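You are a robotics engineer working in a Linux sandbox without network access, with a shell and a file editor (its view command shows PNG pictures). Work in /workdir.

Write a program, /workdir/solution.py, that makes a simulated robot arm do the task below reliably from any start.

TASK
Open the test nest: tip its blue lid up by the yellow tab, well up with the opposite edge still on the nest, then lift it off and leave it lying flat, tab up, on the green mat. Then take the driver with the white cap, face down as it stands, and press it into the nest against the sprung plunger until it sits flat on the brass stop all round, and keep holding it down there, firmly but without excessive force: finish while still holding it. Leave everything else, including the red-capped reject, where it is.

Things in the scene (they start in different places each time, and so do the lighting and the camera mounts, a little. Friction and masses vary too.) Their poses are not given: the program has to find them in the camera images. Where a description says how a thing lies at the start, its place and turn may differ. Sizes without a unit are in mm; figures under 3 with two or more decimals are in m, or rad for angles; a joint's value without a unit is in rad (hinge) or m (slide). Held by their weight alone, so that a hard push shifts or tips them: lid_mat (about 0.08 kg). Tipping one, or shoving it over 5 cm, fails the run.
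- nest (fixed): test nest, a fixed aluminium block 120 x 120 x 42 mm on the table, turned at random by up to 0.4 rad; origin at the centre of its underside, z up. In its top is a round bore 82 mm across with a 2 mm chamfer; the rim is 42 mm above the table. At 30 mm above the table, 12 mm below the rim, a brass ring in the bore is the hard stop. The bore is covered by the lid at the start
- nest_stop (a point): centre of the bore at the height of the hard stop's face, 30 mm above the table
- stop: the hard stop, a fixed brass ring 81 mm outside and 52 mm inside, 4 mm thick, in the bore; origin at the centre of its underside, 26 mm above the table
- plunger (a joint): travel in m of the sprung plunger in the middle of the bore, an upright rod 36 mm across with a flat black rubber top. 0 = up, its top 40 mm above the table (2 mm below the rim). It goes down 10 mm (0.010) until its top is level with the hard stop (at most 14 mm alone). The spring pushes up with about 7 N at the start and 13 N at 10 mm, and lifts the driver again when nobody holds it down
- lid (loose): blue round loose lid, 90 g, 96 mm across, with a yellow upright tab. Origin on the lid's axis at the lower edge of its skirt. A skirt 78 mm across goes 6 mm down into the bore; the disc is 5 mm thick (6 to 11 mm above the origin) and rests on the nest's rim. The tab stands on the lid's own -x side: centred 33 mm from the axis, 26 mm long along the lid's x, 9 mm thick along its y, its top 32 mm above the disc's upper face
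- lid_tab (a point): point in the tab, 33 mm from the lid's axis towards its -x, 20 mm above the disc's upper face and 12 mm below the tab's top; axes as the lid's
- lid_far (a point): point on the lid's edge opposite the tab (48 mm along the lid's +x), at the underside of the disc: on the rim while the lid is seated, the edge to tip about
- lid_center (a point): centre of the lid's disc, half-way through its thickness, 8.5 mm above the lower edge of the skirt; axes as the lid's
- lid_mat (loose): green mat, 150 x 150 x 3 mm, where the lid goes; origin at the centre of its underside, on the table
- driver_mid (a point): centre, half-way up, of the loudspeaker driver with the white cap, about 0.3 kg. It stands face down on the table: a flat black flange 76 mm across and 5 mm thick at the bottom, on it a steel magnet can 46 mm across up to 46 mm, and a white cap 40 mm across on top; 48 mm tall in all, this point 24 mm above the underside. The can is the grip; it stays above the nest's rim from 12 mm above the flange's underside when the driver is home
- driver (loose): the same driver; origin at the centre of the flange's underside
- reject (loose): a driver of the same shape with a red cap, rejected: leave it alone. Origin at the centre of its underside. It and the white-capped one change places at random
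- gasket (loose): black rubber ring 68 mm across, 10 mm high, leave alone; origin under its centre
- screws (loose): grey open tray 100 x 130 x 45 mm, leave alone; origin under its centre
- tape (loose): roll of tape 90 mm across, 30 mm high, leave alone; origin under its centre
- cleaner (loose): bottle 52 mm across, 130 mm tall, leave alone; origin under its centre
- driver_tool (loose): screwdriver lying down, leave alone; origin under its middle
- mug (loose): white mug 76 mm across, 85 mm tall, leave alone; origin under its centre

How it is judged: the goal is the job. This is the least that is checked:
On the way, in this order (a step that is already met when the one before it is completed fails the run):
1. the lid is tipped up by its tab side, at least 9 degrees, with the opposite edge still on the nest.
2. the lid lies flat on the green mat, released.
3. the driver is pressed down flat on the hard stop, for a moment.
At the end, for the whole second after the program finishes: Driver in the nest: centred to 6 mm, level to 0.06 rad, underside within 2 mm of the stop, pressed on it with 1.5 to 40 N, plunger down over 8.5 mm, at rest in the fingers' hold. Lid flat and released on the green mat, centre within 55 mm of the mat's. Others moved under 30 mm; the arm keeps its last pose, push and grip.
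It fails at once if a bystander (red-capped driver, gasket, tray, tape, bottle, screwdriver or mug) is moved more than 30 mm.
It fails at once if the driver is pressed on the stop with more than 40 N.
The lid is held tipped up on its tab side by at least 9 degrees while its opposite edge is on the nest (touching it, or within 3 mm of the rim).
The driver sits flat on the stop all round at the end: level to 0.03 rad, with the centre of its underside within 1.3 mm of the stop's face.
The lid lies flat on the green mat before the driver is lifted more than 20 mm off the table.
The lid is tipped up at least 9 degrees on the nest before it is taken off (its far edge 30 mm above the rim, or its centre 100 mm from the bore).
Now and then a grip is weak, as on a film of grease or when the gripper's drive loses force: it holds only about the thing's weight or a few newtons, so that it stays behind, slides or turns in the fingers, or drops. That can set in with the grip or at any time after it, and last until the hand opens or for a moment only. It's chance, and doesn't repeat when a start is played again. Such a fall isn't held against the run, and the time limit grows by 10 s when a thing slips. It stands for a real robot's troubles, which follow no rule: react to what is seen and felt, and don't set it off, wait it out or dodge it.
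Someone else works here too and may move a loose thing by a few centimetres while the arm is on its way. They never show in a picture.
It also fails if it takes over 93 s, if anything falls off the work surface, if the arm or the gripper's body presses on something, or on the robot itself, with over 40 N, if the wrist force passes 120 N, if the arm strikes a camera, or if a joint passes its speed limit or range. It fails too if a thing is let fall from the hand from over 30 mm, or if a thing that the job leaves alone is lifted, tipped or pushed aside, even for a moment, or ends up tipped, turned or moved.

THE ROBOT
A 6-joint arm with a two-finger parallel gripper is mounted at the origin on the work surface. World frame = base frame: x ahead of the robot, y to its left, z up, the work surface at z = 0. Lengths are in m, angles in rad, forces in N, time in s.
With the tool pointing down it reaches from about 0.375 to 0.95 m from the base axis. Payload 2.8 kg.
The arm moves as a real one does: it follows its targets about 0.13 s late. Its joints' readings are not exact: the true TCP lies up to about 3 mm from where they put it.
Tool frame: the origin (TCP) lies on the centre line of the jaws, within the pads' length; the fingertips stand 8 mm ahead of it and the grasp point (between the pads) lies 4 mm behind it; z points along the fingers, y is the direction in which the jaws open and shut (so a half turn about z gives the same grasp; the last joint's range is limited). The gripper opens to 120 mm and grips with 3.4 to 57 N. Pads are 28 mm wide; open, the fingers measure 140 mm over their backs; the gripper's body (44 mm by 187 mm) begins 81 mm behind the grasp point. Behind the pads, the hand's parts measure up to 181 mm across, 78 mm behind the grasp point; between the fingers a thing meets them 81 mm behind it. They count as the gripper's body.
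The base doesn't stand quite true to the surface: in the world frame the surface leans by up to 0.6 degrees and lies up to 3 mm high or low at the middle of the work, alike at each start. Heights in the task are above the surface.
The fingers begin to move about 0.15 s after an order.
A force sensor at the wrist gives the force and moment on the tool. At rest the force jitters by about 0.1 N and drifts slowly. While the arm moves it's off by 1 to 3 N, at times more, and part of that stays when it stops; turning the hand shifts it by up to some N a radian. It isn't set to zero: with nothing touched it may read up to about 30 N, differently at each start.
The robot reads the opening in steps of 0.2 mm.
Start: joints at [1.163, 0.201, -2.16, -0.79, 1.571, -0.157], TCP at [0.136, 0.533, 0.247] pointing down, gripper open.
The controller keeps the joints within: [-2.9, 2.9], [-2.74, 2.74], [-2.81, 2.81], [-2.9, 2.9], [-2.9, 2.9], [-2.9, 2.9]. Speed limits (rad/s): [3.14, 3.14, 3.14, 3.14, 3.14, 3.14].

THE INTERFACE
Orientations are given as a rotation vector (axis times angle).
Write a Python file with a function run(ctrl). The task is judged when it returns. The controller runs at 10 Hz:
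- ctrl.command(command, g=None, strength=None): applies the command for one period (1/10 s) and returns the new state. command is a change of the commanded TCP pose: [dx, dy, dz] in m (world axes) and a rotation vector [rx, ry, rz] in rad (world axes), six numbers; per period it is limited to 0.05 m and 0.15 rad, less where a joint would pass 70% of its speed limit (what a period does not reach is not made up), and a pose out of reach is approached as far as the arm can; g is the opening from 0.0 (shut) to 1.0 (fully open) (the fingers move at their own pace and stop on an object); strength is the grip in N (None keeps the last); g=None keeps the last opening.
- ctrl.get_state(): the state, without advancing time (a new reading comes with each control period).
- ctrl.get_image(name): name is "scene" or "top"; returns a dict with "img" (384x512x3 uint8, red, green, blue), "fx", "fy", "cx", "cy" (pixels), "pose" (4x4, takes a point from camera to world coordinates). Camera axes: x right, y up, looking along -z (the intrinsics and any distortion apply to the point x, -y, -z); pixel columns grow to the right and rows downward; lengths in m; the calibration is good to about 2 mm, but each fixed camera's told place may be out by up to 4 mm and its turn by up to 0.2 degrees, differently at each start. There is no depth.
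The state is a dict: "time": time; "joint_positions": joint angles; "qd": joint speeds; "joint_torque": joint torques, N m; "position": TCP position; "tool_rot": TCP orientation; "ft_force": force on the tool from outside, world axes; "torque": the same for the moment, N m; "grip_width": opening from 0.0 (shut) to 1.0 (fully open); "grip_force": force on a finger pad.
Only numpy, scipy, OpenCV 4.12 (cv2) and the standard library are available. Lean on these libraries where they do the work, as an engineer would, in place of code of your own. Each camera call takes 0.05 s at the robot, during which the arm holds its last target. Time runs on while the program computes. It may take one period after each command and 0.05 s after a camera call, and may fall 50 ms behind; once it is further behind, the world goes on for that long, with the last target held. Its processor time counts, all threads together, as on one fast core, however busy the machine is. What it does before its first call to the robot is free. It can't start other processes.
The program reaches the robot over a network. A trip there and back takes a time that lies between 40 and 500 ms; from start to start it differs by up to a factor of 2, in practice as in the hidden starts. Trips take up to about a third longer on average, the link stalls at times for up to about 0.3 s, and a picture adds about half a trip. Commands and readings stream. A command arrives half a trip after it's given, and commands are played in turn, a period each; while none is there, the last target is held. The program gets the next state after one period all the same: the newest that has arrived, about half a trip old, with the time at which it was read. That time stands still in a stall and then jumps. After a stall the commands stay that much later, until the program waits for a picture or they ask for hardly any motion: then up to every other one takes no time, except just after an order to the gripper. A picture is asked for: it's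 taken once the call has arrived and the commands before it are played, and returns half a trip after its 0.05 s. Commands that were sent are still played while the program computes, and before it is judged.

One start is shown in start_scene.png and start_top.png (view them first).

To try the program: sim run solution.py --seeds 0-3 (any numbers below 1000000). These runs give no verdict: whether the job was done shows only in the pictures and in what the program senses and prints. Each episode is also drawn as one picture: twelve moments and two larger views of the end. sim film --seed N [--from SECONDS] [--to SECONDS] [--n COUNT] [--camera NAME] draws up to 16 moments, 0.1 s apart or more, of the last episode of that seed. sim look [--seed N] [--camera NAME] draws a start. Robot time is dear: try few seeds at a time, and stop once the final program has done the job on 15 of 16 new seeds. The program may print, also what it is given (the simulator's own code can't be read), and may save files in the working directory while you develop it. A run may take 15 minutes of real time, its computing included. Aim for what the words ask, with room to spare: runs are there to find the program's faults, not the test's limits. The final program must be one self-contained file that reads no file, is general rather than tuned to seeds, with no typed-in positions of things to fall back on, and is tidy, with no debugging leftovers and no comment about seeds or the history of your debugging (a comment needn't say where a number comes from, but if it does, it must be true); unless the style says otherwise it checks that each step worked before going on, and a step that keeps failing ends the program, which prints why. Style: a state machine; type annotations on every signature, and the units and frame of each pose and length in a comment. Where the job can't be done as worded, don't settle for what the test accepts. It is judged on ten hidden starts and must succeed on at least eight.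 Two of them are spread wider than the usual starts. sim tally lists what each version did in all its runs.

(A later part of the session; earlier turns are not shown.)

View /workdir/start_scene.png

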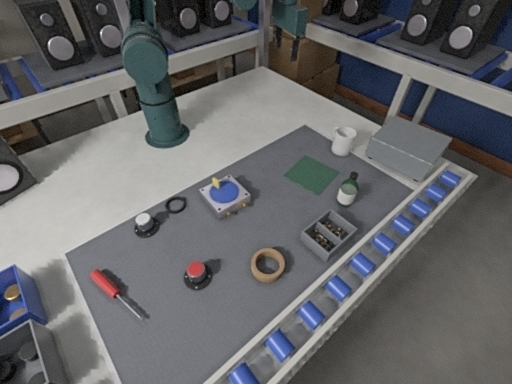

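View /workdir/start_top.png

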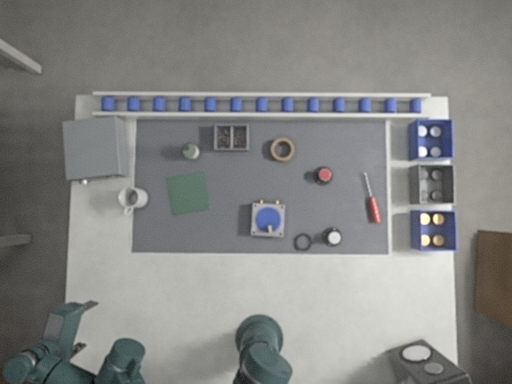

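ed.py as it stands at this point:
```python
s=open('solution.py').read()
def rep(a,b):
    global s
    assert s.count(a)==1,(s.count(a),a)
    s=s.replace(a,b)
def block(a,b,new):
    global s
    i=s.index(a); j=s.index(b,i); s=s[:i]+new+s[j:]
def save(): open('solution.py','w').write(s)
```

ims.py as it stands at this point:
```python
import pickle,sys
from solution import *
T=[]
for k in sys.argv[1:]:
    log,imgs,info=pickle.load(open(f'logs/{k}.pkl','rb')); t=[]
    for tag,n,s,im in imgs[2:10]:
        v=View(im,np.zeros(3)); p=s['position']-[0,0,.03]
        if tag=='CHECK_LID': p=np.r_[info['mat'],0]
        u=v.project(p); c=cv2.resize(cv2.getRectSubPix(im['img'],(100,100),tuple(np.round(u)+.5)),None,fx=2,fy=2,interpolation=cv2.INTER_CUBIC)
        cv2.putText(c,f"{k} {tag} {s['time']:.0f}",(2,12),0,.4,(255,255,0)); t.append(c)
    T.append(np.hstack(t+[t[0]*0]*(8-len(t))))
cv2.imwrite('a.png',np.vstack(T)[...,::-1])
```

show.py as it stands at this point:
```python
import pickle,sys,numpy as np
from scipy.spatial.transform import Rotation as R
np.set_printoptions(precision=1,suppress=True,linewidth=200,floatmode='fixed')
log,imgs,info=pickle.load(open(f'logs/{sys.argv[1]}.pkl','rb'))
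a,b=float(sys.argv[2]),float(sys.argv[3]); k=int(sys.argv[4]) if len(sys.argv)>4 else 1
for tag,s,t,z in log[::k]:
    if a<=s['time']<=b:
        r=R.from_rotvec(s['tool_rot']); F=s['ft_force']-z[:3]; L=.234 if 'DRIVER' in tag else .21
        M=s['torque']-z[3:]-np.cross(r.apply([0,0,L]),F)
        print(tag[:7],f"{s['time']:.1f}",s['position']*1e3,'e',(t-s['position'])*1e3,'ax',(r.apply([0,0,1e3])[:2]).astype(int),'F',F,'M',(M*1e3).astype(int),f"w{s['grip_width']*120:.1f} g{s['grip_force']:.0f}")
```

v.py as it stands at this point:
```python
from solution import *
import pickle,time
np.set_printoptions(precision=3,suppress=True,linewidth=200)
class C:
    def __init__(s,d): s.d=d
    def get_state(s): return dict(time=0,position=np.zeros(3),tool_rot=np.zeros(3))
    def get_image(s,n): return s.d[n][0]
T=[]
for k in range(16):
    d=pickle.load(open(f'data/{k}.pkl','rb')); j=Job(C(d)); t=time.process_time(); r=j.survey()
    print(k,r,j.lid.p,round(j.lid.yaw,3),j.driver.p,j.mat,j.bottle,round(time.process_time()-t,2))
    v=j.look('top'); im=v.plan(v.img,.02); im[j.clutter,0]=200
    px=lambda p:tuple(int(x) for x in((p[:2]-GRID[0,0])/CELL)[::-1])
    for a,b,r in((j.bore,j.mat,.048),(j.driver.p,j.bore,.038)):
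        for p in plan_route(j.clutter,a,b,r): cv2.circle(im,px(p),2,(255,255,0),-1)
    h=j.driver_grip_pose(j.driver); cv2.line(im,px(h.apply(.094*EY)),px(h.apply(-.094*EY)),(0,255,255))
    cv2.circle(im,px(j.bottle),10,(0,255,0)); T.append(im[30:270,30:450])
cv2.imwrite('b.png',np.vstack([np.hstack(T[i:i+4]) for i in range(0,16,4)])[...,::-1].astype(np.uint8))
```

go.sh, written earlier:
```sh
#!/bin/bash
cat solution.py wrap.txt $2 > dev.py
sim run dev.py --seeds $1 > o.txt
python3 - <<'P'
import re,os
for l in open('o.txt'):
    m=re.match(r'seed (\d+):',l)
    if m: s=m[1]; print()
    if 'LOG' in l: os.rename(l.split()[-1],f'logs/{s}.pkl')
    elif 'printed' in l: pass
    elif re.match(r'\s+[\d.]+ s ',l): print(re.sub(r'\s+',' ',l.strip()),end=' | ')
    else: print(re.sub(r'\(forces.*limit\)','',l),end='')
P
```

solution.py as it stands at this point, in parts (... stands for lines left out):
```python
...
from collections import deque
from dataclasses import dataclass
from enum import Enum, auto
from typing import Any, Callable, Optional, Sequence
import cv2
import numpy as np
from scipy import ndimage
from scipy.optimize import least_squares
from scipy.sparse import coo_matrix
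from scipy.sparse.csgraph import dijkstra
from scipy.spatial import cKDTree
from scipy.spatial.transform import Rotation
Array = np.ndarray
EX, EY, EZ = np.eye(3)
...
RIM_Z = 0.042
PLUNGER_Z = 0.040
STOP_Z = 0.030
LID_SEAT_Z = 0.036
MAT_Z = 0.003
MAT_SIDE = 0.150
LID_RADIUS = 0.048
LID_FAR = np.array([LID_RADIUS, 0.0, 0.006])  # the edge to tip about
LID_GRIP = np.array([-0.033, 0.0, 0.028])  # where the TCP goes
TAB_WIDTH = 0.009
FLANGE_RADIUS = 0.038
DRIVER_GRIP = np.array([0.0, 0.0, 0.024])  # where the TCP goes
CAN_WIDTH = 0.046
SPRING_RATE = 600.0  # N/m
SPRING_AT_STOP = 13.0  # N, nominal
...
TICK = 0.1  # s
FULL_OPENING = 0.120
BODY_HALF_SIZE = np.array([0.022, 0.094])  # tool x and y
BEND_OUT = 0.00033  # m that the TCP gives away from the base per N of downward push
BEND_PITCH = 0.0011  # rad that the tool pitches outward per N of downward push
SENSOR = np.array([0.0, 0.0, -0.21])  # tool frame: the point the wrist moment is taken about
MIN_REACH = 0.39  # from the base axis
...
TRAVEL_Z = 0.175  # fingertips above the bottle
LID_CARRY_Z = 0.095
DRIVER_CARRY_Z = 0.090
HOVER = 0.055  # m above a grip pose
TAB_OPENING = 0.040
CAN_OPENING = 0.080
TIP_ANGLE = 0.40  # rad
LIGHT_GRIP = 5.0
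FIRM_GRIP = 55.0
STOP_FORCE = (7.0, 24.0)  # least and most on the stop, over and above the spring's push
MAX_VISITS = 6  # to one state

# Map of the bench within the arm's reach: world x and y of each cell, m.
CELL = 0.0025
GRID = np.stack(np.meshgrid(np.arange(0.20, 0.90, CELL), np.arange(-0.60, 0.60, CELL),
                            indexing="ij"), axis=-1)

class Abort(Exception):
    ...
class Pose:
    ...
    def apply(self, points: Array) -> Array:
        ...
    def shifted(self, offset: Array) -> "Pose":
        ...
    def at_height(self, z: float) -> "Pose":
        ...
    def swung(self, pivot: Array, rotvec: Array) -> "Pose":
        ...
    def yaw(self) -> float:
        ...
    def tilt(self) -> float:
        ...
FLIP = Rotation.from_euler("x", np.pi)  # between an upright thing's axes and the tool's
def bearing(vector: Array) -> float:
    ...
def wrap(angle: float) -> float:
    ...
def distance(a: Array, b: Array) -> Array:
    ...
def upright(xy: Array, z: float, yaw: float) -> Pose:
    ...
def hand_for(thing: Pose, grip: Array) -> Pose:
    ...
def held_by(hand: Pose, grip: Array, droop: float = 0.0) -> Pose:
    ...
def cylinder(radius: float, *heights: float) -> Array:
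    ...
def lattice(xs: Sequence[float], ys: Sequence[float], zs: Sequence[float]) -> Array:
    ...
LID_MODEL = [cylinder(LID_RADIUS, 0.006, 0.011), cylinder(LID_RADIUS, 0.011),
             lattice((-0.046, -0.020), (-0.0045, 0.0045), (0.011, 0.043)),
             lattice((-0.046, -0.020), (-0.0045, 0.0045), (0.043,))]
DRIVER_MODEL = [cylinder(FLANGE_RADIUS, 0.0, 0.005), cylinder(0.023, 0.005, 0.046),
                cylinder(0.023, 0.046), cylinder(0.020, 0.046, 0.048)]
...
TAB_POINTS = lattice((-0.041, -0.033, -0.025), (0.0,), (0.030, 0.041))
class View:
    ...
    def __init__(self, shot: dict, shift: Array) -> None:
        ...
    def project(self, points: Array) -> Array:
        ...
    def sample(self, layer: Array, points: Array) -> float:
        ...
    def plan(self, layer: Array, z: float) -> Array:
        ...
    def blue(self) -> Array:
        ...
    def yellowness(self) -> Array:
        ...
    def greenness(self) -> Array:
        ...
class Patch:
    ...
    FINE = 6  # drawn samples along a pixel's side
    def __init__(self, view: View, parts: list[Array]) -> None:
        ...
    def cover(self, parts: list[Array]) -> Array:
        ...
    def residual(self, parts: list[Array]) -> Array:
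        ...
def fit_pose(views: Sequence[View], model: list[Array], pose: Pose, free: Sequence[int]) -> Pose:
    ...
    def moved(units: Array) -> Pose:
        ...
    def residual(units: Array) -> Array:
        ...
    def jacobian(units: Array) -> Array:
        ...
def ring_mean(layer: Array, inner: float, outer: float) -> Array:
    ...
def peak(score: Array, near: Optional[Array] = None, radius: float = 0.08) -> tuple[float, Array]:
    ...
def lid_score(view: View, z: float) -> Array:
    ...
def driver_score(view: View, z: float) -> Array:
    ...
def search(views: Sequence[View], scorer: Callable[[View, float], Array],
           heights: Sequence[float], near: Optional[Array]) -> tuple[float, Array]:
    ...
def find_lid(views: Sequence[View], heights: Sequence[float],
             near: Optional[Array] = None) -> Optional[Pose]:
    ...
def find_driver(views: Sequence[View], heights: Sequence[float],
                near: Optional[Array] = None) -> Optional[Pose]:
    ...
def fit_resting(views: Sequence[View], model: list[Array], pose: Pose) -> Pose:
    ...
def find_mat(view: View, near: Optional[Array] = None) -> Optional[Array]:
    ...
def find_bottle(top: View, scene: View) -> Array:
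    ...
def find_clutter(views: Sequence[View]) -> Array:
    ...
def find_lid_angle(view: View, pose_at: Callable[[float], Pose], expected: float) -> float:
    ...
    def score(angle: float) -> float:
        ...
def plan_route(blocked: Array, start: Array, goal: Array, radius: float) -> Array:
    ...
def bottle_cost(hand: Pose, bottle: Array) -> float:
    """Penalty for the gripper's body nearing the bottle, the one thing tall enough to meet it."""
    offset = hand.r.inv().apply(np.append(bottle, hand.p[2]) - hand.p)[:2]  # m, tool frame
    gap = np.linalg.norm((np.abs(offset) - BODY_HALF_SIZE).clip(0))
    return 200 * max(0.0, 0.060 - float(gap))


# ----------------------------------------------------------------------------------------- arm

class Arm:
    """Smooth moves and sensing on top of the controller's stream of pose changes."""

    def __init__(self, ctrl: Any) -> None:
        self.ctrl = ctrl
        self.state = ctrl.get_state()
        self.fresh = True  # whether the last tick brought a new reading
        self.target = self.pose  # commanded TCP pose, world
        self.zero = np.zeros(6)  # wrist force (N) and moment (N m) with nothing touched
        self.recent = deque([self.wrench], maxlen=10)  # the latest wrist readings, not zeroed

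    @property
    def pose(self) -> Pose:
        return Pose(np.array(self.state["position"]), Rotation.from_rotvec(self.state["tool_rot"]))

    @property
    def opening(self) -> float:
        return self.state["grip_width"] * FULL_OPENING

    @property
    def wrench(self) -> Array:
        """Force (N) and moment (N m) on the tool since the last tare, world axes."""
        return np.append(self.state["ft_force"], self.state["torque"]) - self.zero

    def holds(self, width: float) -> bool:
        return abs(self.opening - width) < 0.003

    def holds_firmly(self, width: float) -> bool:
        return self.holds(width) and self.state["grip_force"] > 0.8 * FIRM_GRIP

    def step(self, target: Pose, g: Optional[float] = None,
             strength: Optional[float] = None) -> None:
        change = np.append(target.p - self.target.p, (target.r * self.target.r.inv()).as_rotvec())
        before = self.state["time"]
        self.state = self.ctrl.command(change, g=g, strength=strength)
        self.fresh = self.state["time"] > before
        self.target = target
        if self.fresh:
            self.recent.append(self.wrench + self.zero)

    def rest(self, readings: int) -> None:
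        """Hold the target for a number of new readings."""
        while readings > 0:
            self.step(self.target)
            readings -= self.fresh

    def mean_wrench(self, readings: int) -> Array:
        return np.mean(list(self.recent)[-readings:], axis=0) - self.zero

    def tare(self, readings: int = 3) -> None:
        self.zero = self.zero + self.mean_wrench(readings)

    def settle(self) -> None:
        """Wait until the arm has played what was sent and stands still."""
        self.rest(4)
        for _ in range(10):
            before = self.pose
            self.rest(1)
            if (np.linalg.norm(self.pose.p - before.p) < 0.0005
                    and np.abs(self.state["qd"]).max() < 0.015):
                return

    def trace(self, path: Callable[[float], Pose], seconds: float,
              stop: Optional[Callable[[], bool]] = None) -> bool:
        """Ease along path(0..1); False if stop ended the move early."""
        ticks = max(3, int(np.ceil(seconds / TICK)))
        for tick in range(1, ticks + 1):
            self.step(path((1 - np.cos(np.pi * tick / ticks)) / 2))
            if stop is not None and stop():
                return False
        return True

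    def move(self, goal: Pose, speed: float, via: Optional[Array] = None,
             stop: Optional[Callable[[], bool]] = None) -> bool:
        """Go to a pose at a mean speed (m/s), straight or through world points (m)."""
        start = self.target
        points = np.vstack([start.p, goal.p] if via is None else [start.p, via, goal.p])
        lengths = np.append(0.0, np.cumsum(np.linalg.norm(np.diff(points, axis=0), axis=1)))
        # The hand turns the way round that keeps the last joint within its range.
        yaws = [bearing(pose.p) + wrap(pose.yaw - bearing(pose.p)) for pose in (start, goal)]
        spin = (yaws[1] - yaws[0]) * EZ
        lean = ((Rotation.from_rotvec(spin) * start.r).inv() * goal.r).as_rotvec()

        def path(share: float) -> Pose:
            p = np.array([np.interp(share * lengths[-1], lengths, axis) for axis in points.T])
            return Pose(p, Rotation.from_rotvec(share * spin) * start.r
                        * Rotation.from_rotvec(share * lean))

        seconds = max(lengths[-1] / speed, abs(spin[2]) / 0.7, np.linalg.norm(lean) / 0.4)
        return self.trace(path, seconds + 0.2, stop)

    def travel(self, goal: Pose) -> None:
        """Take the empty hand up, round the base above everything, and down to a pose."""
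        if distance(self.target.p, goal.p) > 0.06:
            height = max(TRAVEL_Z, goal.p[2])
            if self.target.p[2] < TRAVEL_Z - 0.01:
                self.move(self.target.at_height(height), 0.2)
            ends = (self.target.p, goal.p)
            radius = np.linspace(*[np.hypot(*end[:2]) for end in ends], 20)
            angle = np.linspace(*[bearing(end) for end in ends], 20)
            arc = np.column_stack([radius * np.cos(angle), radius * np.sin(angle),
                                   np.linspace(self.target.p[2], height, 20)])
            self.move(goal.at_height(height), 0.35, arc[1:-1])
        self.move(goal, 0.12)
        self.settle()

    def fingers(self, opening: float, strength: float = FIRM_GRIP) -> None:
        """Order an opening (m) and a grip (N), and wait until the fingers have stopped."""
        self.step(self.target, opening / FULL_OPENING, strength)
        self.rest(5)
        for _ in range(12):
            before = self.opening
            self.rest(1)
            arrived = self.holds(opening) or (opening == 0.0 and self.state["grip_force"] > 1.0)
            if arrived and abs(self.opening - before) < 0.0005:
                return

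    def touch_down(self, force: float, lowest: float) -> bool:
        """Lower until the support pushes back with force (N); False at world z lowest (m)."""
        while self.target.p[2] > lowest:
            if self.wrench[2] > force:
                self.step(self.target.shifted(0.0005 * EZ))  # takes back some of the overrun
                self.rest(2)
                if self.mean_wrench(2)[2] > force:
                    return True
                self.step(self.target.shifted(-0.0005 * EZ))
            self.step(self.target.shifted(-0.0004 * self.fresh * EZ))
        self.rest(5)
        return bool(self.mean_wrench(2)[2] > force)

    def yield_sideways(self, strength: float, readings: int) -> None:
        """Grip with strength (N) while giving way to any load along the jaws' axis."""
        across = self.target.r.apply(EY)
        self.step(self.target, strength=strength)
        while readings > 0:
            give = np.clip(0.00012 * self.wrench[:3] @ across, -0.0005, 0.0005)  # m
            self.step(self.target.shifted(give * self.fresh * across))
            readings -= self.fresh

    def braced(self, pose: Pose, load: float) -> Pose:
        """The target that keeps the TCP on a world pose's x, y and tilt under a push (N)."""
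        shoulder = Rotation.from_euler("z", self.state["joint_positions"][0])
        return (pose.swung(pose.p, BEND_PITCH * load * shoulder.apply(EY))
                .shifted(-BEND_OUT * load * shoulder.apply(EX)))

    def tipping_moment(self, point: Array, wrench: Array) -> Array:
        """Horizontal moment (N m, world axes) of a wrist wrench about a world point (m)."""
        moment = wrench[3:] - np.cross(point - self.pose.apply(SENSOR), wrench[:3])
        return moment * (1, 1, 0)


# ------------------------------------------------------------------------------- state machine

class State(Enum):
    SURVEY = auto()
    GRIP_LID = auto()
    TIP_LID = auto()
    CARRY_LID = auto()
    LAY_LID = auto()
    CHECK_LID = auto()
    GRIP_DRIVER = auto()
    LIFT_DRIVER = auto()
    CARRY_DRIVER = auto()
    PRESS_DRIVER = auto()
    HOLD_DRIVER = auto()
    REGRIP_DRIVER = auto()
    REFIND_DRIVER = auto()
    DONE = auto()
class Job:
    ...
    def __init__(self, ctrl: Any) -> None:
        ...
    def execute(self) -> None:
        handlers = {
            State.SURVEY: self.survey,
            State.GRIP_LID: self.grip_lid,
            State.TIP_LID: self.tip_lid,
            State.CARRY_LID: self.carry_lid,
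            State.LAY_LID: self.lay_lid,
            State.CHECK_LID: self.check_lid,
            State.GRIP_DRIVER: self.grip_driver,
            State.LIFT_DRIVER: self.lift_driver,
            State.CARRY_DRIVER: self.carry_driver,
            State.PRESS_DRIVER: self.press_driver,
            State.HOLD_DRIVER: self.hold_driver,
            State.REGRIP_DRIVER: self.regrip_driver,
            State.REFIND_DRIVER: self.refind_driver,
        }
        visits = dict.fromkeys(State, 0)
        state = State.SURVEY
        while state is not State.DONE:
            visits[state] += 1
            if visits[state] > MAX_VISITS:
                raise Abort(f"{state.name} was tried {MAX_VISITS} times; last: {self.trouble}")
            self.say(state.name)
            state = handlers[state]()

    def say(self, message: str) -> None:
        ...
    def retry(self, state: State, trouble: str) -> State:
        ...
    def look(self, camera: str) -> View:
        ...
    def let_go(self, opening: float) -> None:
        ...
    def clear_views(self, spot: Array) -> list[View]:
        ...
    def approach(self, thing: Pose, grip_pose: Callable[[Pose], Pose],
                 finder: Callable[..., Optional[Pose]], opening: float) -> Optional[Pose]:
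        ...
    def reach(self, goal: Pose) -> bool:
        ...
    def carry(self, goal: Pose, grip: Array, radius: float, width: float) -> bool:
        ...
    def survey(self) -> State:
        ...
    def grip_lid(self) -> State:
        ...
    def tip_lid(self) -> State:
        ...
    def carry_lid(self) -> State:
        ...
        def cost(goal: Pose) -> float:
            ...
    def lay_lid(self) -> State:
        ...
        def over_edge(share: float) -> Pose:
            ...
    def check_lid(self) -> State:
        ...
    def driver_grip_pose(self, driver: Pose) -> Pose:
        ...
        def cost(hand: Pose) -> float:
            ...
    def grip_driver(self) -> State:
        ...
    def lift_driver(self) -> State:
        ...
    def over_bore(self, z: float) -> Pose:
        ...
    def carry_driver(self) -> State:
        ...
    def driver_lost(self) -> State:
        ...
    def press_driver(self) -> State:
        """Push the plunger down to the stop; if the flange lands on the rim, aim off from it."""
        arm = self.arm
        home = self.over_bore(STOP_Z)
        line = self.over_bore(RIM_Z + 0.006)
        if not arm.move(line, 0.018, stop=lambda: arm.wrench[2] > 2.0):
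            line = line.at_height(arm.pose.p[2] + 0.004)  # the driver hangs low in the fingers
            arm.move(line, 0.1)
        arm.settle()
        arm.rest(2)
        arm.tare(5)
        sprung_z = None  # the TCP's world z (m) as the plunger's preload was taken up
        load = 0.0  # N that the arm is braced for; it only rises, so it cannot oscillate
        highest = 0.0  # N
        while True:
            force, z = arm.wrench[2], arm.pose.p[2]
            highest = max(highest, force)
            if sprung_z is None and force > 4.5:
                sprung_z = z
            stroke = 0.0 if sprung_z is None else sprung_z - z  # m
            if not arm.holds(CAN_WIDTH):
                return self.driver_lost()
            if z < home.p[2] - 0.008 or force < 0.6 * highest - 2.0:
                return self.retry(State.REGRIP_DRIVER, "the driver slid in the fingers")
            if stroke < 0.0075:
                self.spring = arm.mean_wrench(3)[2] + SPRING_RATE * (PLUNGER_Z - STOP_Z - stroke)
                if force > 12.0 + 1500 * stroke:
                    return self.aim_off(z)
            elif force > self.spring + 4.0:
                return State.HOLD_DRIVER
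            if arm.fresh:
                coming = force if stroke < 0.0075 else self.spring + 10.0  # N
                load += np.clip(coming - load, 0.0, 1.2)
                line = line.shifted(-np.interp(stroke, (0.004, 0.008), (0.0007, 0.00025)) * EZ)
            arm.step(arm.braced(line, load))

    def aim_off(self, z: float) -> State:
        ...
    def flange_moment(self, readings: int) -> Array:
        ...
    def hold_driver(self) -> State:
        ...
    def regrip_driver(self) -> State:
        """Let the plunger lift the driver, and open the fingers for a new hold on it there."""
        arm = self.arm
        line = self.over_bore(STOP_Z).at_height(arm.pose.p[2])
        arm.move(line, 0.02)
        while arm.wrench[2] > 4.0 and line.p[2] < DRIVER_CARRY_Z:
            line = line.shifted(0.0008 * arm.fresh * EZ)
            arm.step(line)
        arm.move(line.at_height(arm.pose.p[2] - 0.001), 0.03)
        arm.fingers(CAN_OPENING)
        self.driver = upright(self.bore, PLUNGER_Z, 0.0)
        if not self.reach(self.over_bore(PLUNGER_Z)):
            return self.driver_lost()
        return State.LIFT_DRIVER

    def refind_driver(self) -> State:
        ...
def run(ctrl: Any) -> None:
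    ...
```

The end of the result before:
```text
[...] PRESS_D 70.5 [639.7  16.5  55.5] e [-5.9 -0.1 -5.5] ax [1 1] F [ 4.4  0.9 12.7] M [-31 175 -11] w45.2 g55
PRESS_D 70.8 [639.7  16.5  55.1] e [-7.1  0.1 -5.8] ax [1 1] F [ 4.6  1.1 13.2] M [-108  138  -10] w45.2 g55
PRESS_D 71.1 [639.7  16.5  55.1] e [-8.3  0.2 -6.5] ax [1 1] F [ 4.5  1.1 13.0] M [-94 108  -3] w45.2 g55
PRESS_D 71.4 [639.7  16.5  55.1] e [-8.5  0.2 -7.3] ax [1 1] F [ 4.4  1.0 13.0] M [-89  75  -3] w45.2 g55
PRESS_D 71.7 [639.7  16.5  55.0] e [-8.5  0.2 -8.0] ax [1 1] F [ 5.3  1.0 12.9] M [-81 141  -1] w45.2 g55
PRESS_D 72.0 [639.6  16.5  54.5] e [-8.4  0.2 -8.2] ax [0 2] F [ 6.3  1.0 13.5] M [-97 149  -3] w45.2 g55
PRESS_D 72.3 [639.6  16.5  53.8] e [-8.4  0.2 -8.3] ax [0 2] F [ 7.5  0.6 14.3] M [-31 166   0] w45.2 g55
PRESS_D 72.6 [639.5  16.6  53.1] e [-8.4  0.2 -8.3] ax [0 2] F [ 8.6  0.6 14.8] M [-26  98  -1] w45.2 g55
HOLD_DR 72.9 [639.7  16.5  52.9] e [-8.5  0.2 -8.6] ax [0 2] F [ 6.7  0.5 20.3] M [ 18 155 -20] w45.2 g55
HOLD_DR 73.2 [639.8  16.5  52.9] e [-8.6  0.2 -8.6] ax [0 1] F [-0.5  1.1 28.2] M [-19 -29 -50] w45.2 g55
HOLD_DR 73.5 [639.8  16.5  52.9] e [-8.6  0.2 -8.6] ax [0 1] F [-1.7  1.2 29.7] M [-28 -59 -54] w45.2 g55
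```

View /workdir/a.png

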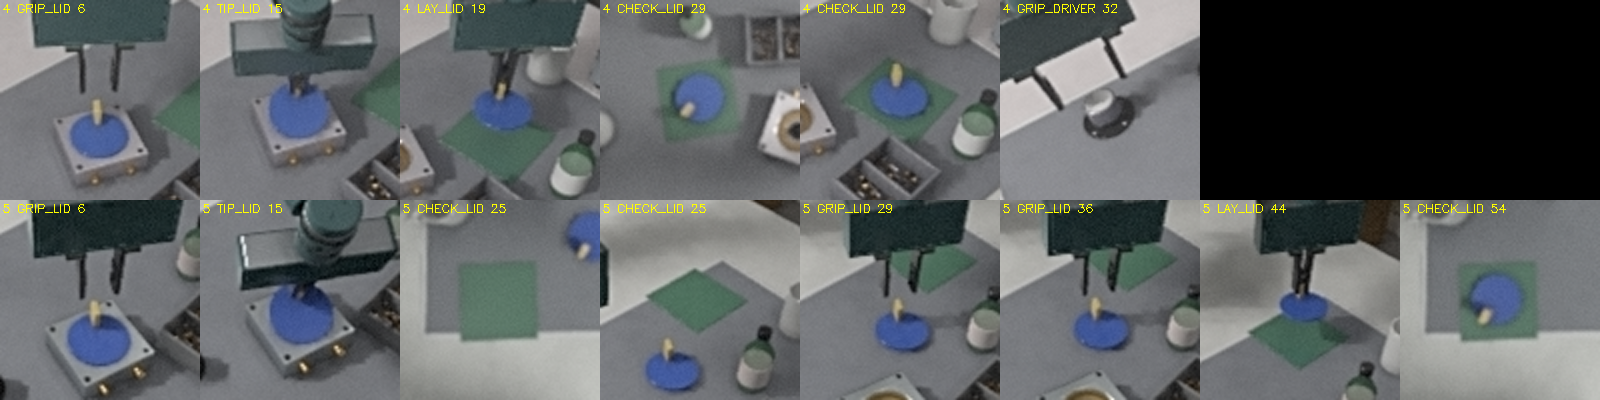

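```bash
cd /workdir; python3 - <<'E'
from ed import *
rep("self.spring + 10.0","self.spring + 7.0")
rep("MAX_VISITS = 6","MAX_VISITS = 8")
rep("""            force, z = arm.wrench[2], arm.pose.p[2]
            highest = max(highest, force)
            if sprung_z is None and force > 4.5:
                sprung_z = z
""","""            force, last_z, z = arm.wrench[2], z, arm.pose.p[2]
            highest = max(highest, force)
            if sprung_z is None and force > 4.5:
                sprung_z = (last_z + z) / 2
""")
rep("""        highest = 0.0  # N
""","""        highest = 0.0  # N
        z = arm.pose.p[2]  # m, world
""")
rep("""            if z < home.p[2] - 0.008 or force < 0.6 * highest - 2.0:
""","""            lowest = home.p[2] - (0.0 if sprung_z is None else 0.008)  # m, world
            if z < lowest or force < 0.6 * highest - 2.0 or not arm.holds_firmly(CAN_WIDTH):
""")
rep("""        arm.move(line.at_height(arm.pose.p[2] - 0.001), 0.03)
""","""        arm.move(line.at_height(max(arm.pose.p[2], RIM_Z + 0.014)), 0.03)  # tips clear of the rim
""")
save()
E
cat > f3.txt <<'E'
_cl=Job.carry_lid
def _carry(j):
    if j.ctrl.seen['CARRY_LID']==1:
        a=j.arm; h=hand_for(j.lid,LID_GRIP); a.move(h.shifted(.001*EZ),.02); a.fingers(.03)
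        a.move(h.swung(h.p,-.6*j.lid.r.apply(EY)).shifted(.003*EZ),.02); a.settle(); a.fingers(0)
    return _cl(j)
Job.carry_lid=_carry
E
cat > f4.txt <<'E'
def _fault(s,g,strength):
    for tag,grip,d in(('CARRY_LID',LID_GRIP,.042),('CARRY_DRIVER',DRIVER_GRIP,-.075)):
        if s.tag==tag and s.seen[tag]==1:
            k=s.seen.get('x'+tag,0)
            if k or np.sign(d)*distance(held_by(s.job.arm.target,grip).p,s.job.bore)>d:
                s.seen['x'+tag]=k+1
                if k==0: return (s.job.arm.opening+.008)/.12,None
                if k==3: return 0,None
    return g,strength
E
./go.sh 0 f3.txt; ./go.sh 9-10 f4.txt; python3 ims.py 0 9 10
```

View /workdir/a.png

```text

seed 0: ran (54.83 s, 1.07 s of it while the program computed)
  peaks : {'wrist_N': 28.42, 'joint_speed': 0.35}
0.0 s SURVEY | 0.0 s GRIP_LID | 9.7 s TIP_LID | 13.3 s tipped by about 21 degrees, far edge on the nest | 13.3 s CARRY_LID | 25.4 s LAY_LID | 25.4 s the lid hangs 14 degrees down | 31.8 s CHECK_LID | 34.9 s the lid lies 3 mm from the mat's centre, 6 mm high, tilted by 0.00 rad | 34.9 s GRIP_DRIVER | 40.2 s LIFT_DRIVER | 42.5 s CARRY_DRIVER | 45.3 s PRESS_DRIVER | 52.4 s HOLD_DRIVER | 53.2 s 15.9 N on the stop, 28 mm off its centre, and 12.5 N on the spring | 53.2 s done: holding the driver on the stop | seed 0 drawn, picture: /workdir/pics/film_30_0.png
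1 run

seed 9: ran (31.22 s, 0.78 s of it while the program computed)
  peaks : {'wrist_N': 6.96, 'joint_speed': 0.3}; upsets: ['lid_mat was moved 22 mm at 23.7 s']
0.0 s SURVEY | 0.0 s GRIP_LID | 10.8 s the fingers have no firm hold of the tab | 10.8 s GRIP_LID | 16.2 s TIP_LID | 20.1 s tipped by about 16 degrees, far edge on the nest | 20.1 s CARRY_LID | 26.0 s the lid slipped out of the fingers | 26.0 s CHECK_LID | 28.8 s giving up: the lid is not seen lying tab up | 
seed 10: ran (89.87 s, 1.36 s of it while the program computed)
  peaks : {'wrist_N': 29.74, 'joint_speed': 0.32}
0.0 s SURVEY | 0.0 s GRIP_LID | 9.1 s TIP_LID | 12.8 s tipped by about 23 degrees, far edge on the nest | 12.8 s CARRY_LID | 18.2 s the lid slipped out of the fingers | 18.2 s CHECK_LID | 21.0 s the lid lies 277 mm from the mat's centre, 3 mm high, tilted by 0.00 rad | 21.0 s GRIP_LID | 29.8 s CARRY_LID | 34.0 s LAY_LID | 39.5 s CHECK_LID | 42.5 s the lid lies 4 mm from the mat's centre, 4 mm high, tilted by 0.00 rad | 42.5 s GRIP_DRIVER | 47.7 s LIFT_DRIVER | 50.0 s CARRY_DRIVER | 52.9 s PRESS_DRIVER | 55.5 s the driver slipped out of the fingers | 55.5 s REFIND_DRIVER | 58.3 s GRIP_DRIVER | 64.7 s LIFT_DRIVER | 66.9 s CARRY_DRIVER | 68.2 s PRESS_DRIVER | 74.0 s HOLD_DRIVER | 74.8 s the driver meets the stop on one side only | 74.8 s REGRIP_DRIVER | 79.3 s LIFT_DRIVER | 81.6 s CARRY_DRIVER | 81.6 s PRESS_DRIVER | 87.5 s HOLD_DRIVER | 88.3 s 18.9 N on the stop, 21 mm off its centre, and 12.2 N on the spring | 88.3 s done: holding the driver on the stop | seed 9 drawn, picture: /workdir/pics/film_32_9.png
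seed 10 drawn, picture: /workdir/pics/film_32_10.png
2 run
```

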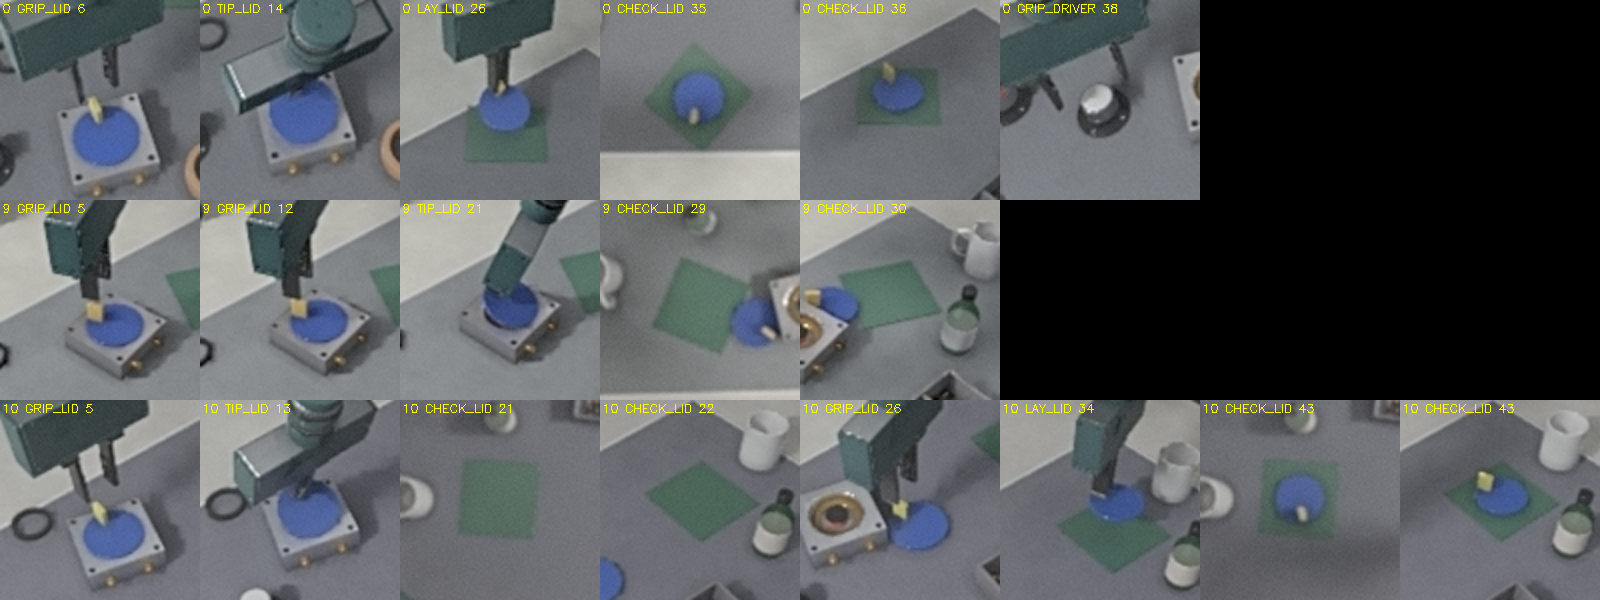

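```bash
cd /workdir; python3 show.py 10 51.5 54.5 3; python3 show.py 10 70.5 75 3; python3 show.py 0 26.5 31 3; cat > v.py <<'E'
from solution import *
import pickle,glob
def ang(view,pose_at,exp,thr,miss,prior):
    ex=view.img[...,2]-view.img[...,:2].max(-1); ev=(ex>thr*(view.img[...,2]+20))-miss
    def score(a):
        px=view.project(pose_at(a).apply(LID_MODEL[0])); d=np.zeros(ev.shape,np.uint8)
        cv2.fillConvexPoly(d,cv2.convexHull(np.round(px*16).astype(np.int32)),1,shift=4)
        return ev[d>0].sum()*(1-prior*abs(a-exp))
    return int(np.degrees(max(np.arange(0,1.3,.04),key=score)))
for k in (0,1,2,3,4,5,6,9,10):
    log,imgs,info=pickle.load(open(f'logs/{k}.pkl','rb'))
    V=[View(i[3],info['shifts'][i[1]]) for i in imgs[:2]]; lid=find_lid(V,[.036])
    for tag,n,s,im in imgs:
        v=View(im,info['shifts'][n]); h=Pose(s['position'],Rotation.from_rotvec(s['tool_rot']))
        if tag=='TIP_LID': f=lambda a:lid.swung(lid.apply(LID_FAR),a*lid.r.apply(EY)); e=.4
        elif tag=='LAY_LID': f=lambda a:held_by(h,LID_GRIP,a); e=0
        else:
            if tag=='CHECK_LID': print('   ',k,n,search([v],lid_score,[.003],None if n=='top' else P)); P=search([v],lid_score,[.003],None)[1]
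            continue
        print(k,tag,[ang(v,f,e,*p) for p in((.17,.1,.15),(.17,.1,.03),(.17,.4,.03),(.17,.5,0),(.12,.1,.15),(.12,.1,.3),(.12,.4,.03))])
E
python3 v.py; sim film --seed 0 --from 24 --to 32 --n 8
```

```text
CARRY_D 51.5 [ 563.8 -230.7   88.5] e [-21.7  46.5   1.5] ax [-3  1] F [ 0.6 -0.7 -3.0] M [111 112  23] w45.2 g55
CARRY_D 51.8 [ 553.1 -207.1   88.5] e [-38.4  75.6   1.5] ax [-4  2] F [ 0.1  0.1 -1.7] M [-47 -33  19] w45.2 g55
CARRY_D 52.1 [ 529.2 -160.3   88.8] e [-40.8  64.4   1.2] ax [-4  2] F [-0.2 -1.3 -2.3] M [314 -51  13] w45.2 g55
CARRY_D 52.4 [ 500.6 -112.7   89.9] e [-16.2  25.5   0.1] ax [-1  0] F [-0.0 -2.5  0.0] M [307  37  15] w53.1 g0
CARRY_D 52.7 [485.4 -89.1  90.2] e [-1.0  2.0 -0.2] ax [ 1 -1] F [-0.4 -1.6  2.8] M [  20 -148   -6] w43.5 g55
PRESS_D 53.0 [484.6 -87.9  90.2] e [-0.3  0.7 -0.5] ax [ 1 -1] F [ 0.8 -2.6  4.3] M [116 -21  -1] w43.5 g55
PRESS_D 53.3 [482.9 -85.9  88.8] e [ 1.4 -1.3  5.4] ax [-2  3] F [-0.2  0.0 -0.6] M [24 68 14] w44.7 g19
PRESS_D 53.6 [483.3 -85.8  92.3] e [ 1.1 -1.4  1.9] ax [0 3] F [-0.1  0.8 -3.2] M [-82  27   8] w38.6 g52
PRESS_D 53.9 [483.0 -86.1  93.0] e [ 1.3 -1.1  1.2] ax [-1  2] F [-0.0  0.2 -3.0] M [ 4  1 25] w38.2 g51
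PRESS_D 54.2 [482.9 -86.3  93.0] e [ 1.5 -0.9  1.2] ax [-2  1] F [0.0 0.1 0.2] M [-34   2  13] w38.2 g51
PRESS_D 54.5 [483.4 -86.5  93.5] e [ 0.9 -0.7  0.7] ax [0 1] F [ 0.1 -0.2  3.3] M [ 44 -60  -2] w49.9 g0
PRESS_D 70.5 [483.9 -87.2  71.1] e [ 0.5  0.0 -1.9] ax [-1  0] F [0.3 0.1 0.2] M [-30  71  -6] w45.2 g55
PRESS_D 70.8 [483.8 -87.2  68.8] e [ 0.5  0.0 -1.7] ax [-1  0] F [-0.0 -0.2 -0.0] M [ 38  -8 -14] w45.2 g55
PRESS_D 71.1 [483.8 -87.2  66.7] e [ 0.5  0.0 -1.7] ax [-1  0] F [0.2 0.0 0.2] M [  0  65 -25] w45.2 g55
PRESS_D 71.4 [484.1 -87.3  65.3] e [-0.6  0.5 -2.4] ax [0 0] F [-2.6  0.6  7.3] M [ 67 142 -17] w45.2 g55
PRESS_D 71.7 [484.1 -87.3  63.2] e [-1.6  0.9 -2.4] ax [0 0] F [-2.0  0.7  8.8] M [ -3 117 -11] w45.2 g55
PRESS_D 72.0 [484.0 -87.3  61.8] e [-2.5  1.2 -3.1] ax [-1  0] F [-0.7 -0.0  9.2] M [ 46 116 -13] w45.2 g55
PRESS_D 72.3 [483.9 -87.3  60.4] e [-2.6  1.2 -3.4] ax [-2  0] F [ 0.5  0.1 10.3] M [-65 144 -12] w45.2 g55
PRESS_D 72.6 [483.9 -87.3  58.8] e [-3.0  1.4 -3.0] ax [-2  0] F [ 0.4 -0.3 11.1] M [ 46 128 -10] w45.2 g55
PRESS_D 72.9 [483.9 -87.3  57.7] e [-4.1  1.8 -2.7] ax [-3  0] F [ 0.6 -0.1 12.1] M [-32 112 -11] w45.2 g55
PRESS_D 73.2 [483.9 -87.3  57.6] e [-5.2  2.2 -3.3] ax [-3  0] F [ 1.1 -0.5 12.0] M [ 25 143  -9] w45.2 g55
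PRESS_D 73.5 [483.9 -87.3  57.6] e [-5.5  2.3 -4.0] ax [-3  0] F [ 1.1 -0.4 12.1] M [  2 168  -2] w45.2 g55
PRESS_D 73.8 [483.9 -87.3  57.4] e [-5.5  2.3 -4.6] ax [-3  0] F [ 1.8 -0.7 12.3] M [ 34 212  -4] w45.2 g55
HOLD_DR 74.1 [484.0 -87.4  56.9] e [-5.7  2.4 -4.6] ax [-3  0] F [ 2.6 -0.6 17.5] M [-23 348 -13] w45.2 g55
HOLD_DR 74.4 [484.3 -87.5  56.6] e [-5.9  2.5 -4.4] ax [-2  0] F [ 2.2 -0.4 21.0] M [-62 419   4] w45.2 g55
HOLD_DR 74.7 [484.3 -87.5  56.6] e [-5.9  2.5 -4.4] ax [-2  0] F [ 2.3 -0.5 21.1] M [-21 444  -5] w45.2 g55
LAY_LID 26.8 [389.6 193.4  70.6] e [  5.0  -2.0 -19.8] ax [-2  0] F [-0.1 -0.3 -0.1] M [ 68 -11   4] w8.8 g55
LAY_LID 26.9 [392.1 193.1  60.2] e [  2.8  -1.7 -10.5] ax [0 0] F [-3.3  0.5  9.9] M [-172 -538  -13] w8.8 g55
LAY_LID 27.4 [395.6 192.8  49.6] e [-0.8 -1.4  0.0] ax [3 1] F [ 0.6  0.9 -0.1] M [-126   60    6] w9.0 g5
LAY_LID 27.7 [395.4 192.0  49.3] e [-0.6 -0.6  0.3] ax [2 1] F [-0.1  0.5  0.1] M [-95  10   2] w9.0 g5
LAY_LID 27.9 [395.3 191.8  49.1] e [-1.0 -0.4 -0.5] ax [1 1] F [-0.3  0.3  1.7] M [ -15 -154   14] w9.0 g5
LAY_LID 28.2 [395.1 191.8  49.0] e [-2.2 -0.1 -3.0] ax [0 0] F [-0.0  0.4  1.3] M [ -29 -112   12] w9.0 g5
LAY_LID 28.4 [393.9 191.5  47.4] e [-2.8  0.5 -5.4] ax [-3  0] F [-0.2  0.7  2.1] M [ -61 -173   14] w9.0 g5
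LAY_LID 28.9 [392.0 191.0  43.8] e [-2.5  1.2 -6.2] ax [-2  0] F [-0.0  0.8  1.7] M [-161  -20    3] w9.0 g5
LAY_LID 29.1 [390.5 191.2  40.5] e [-2.3  1.2 -6.6] ax [-1  0] F [ 0.2 -0.5  1.5] M [ 11 -12 -31] w9.0 g5
LAY_LID 29.4 [388.8 192.1  36.6] e [-1.3  0.4 -5.2] ax [-1  0] F [-0.1 -0.2  1.9] M [-32 -47 -19] w9.0 g5
LAY_LID 29.7 [387.4 192.6  32.7] e [-0.0 -0.0 -1.7] ax [-1  0] F [0.0 0.6 1.6] M [-154   -2   -9] w9.0 g5
LAY_LID 30.0 [388.1 192.8  32.1] e [-0.7 -0.2 -1.1] ax [3 0] F [-1.5 -0.5 10.6] M [-121  -16  -21] w9.0 g5
LAY_LID 30.3 [388.1 192.8  31.7] e [-0.7 -0.2 -0.2] ax [4 0] F [-1.4 -0.6 11.2] M [-141  -18  -16] w9.0 g5
LAY_LID 30.6 [388.1 192.8  31.7] e [-0.7 -0.2 -0.2] ax [4 0] F [-1.6 -0.9 11.2] M [-79 -53 -19] w9.0 g5
LAY_LID 30.9 [387.3 192.9  30.8] e [ 0.1 -0.3  0.7] ax [1 1] F [0.1 0.4 0.3] M [-68   6  -2] w13.3 g0
0 TIP_LID [22, 22, 13, 6, 22, 22, 16]
0 LAY_LID [16, 16, 13, 13, 13, 9, 13]
    0 top (0.9133617877960205, array([0.43 , 0.185, 0.003]))
    0 scene (0.9296924471855164, array([0.43  , 0.1875, 0.003 ]))
1 TIP_LID [22, 22, 20, 20, 22, 22, 20]
1 LAY_LID [0, 0, 0, 0, 0, 0, 0]
    1 top (0.8810302019119263, array([0.57 , 0.32 , 0.003]))
    1 scene (0.8924540281295776, array([0.5725, 0.315 , 0.003 ]))
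2 TIP_LID [22, 20, 16, 16, 22, 22, 29]
2 LAY_LID [0, 0, 0, 0, 0, 0, 0]
    2 top (0.9238463640213013, array([0.415 , 0.1875, 0.003 ]))
    2 scene (0.9641047120094299, array([0.4175, 0.185 , 0.003 ]))
3 TIP_LID [22, 22, 16, 11, 22, 22, 18]
3 LAY_LID [0, 0, 0, 0, 2, 2, 2]
    3 top (0.8523371815681458, array([0.5075, 0.2225, 0.003 ]))
    3 scene (0.913919985294342, array([0.51  , 0.2175, 0.003 ]))
4 TIP_LID [22, 36, 16, 16, 25, 22, 66]
4 LAY_LID [0, 2, 0, 0, 2, 2, 2]
    4 top (0.8718528747558594, array([0.61  , 0.2675, 0.003 ]))
    4 scene (0.9336119890213013, array([0.6125, 0.265 , 0.003 ]))
5 TIP_LID [22, 32, 22, 18, 22, 22, 22]
    5 top (0.9120107293128967, array([0.51 , 0.17 , 0.003]))
    5 scene (0.9721555113792419, array([0.515, 0.165, 0.003]))
5 LAY_LID [0, 2, 0, 0, 2, 2, 0]
    5 top (0.9024003744125366, array([0.39  , 0.3575, 0.003 ]))
    5 scene (0.9575729370117188, array([0.3925, 0.355 , 0.003 ]))
    6 top (0.8986685872077942, array([ 0.49 , -0.12 ,  0.003]))
    6 scene (0.9496060013771057, array([ 0.4725, -0.1075,  0.003 ]))
6 TIP_LID [22, 22, 18, 13, 22, 22, 20]
6 LAY_LID [0, 0, 0, 0, 0, 0, 0]
    6 top (0.8555189967155457, array([0.5375, 0.22  , 0.003 ]))
    6 scene (0.9214200377464294, array([0.5425, 0.215 , 0.003 ]))
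9 TIP_LID [16, 13, 11, 11, 13, 18, 11]
    9 top (0.8817436695098877, array([0.4575, 0.155 , 0.003 ]))
    9 scene (0.6737194061279297, array([0.465, 0.165, 0.003]))
10 TIP_LID [22, 18, 13, 13, 22, 22, 22]
    10 top (0.9027522206306458, array([0.57 , 0.01 , 0.003]))
    10 scene (0.9130648970603943, array([0.575 , 0.0075, 0.003 ]))
10 LAY_LID [2, 4, 2, 2, 0, 0, 0]
    10 top (0.8593722581863403, array([0.55  , 0.2825, 0.003 ]))
    10 scene (0.8822708129882812, array([0.5525, 0.28  , 0.003 ]))
picture: /workdir/pics/part_0_0.png
```

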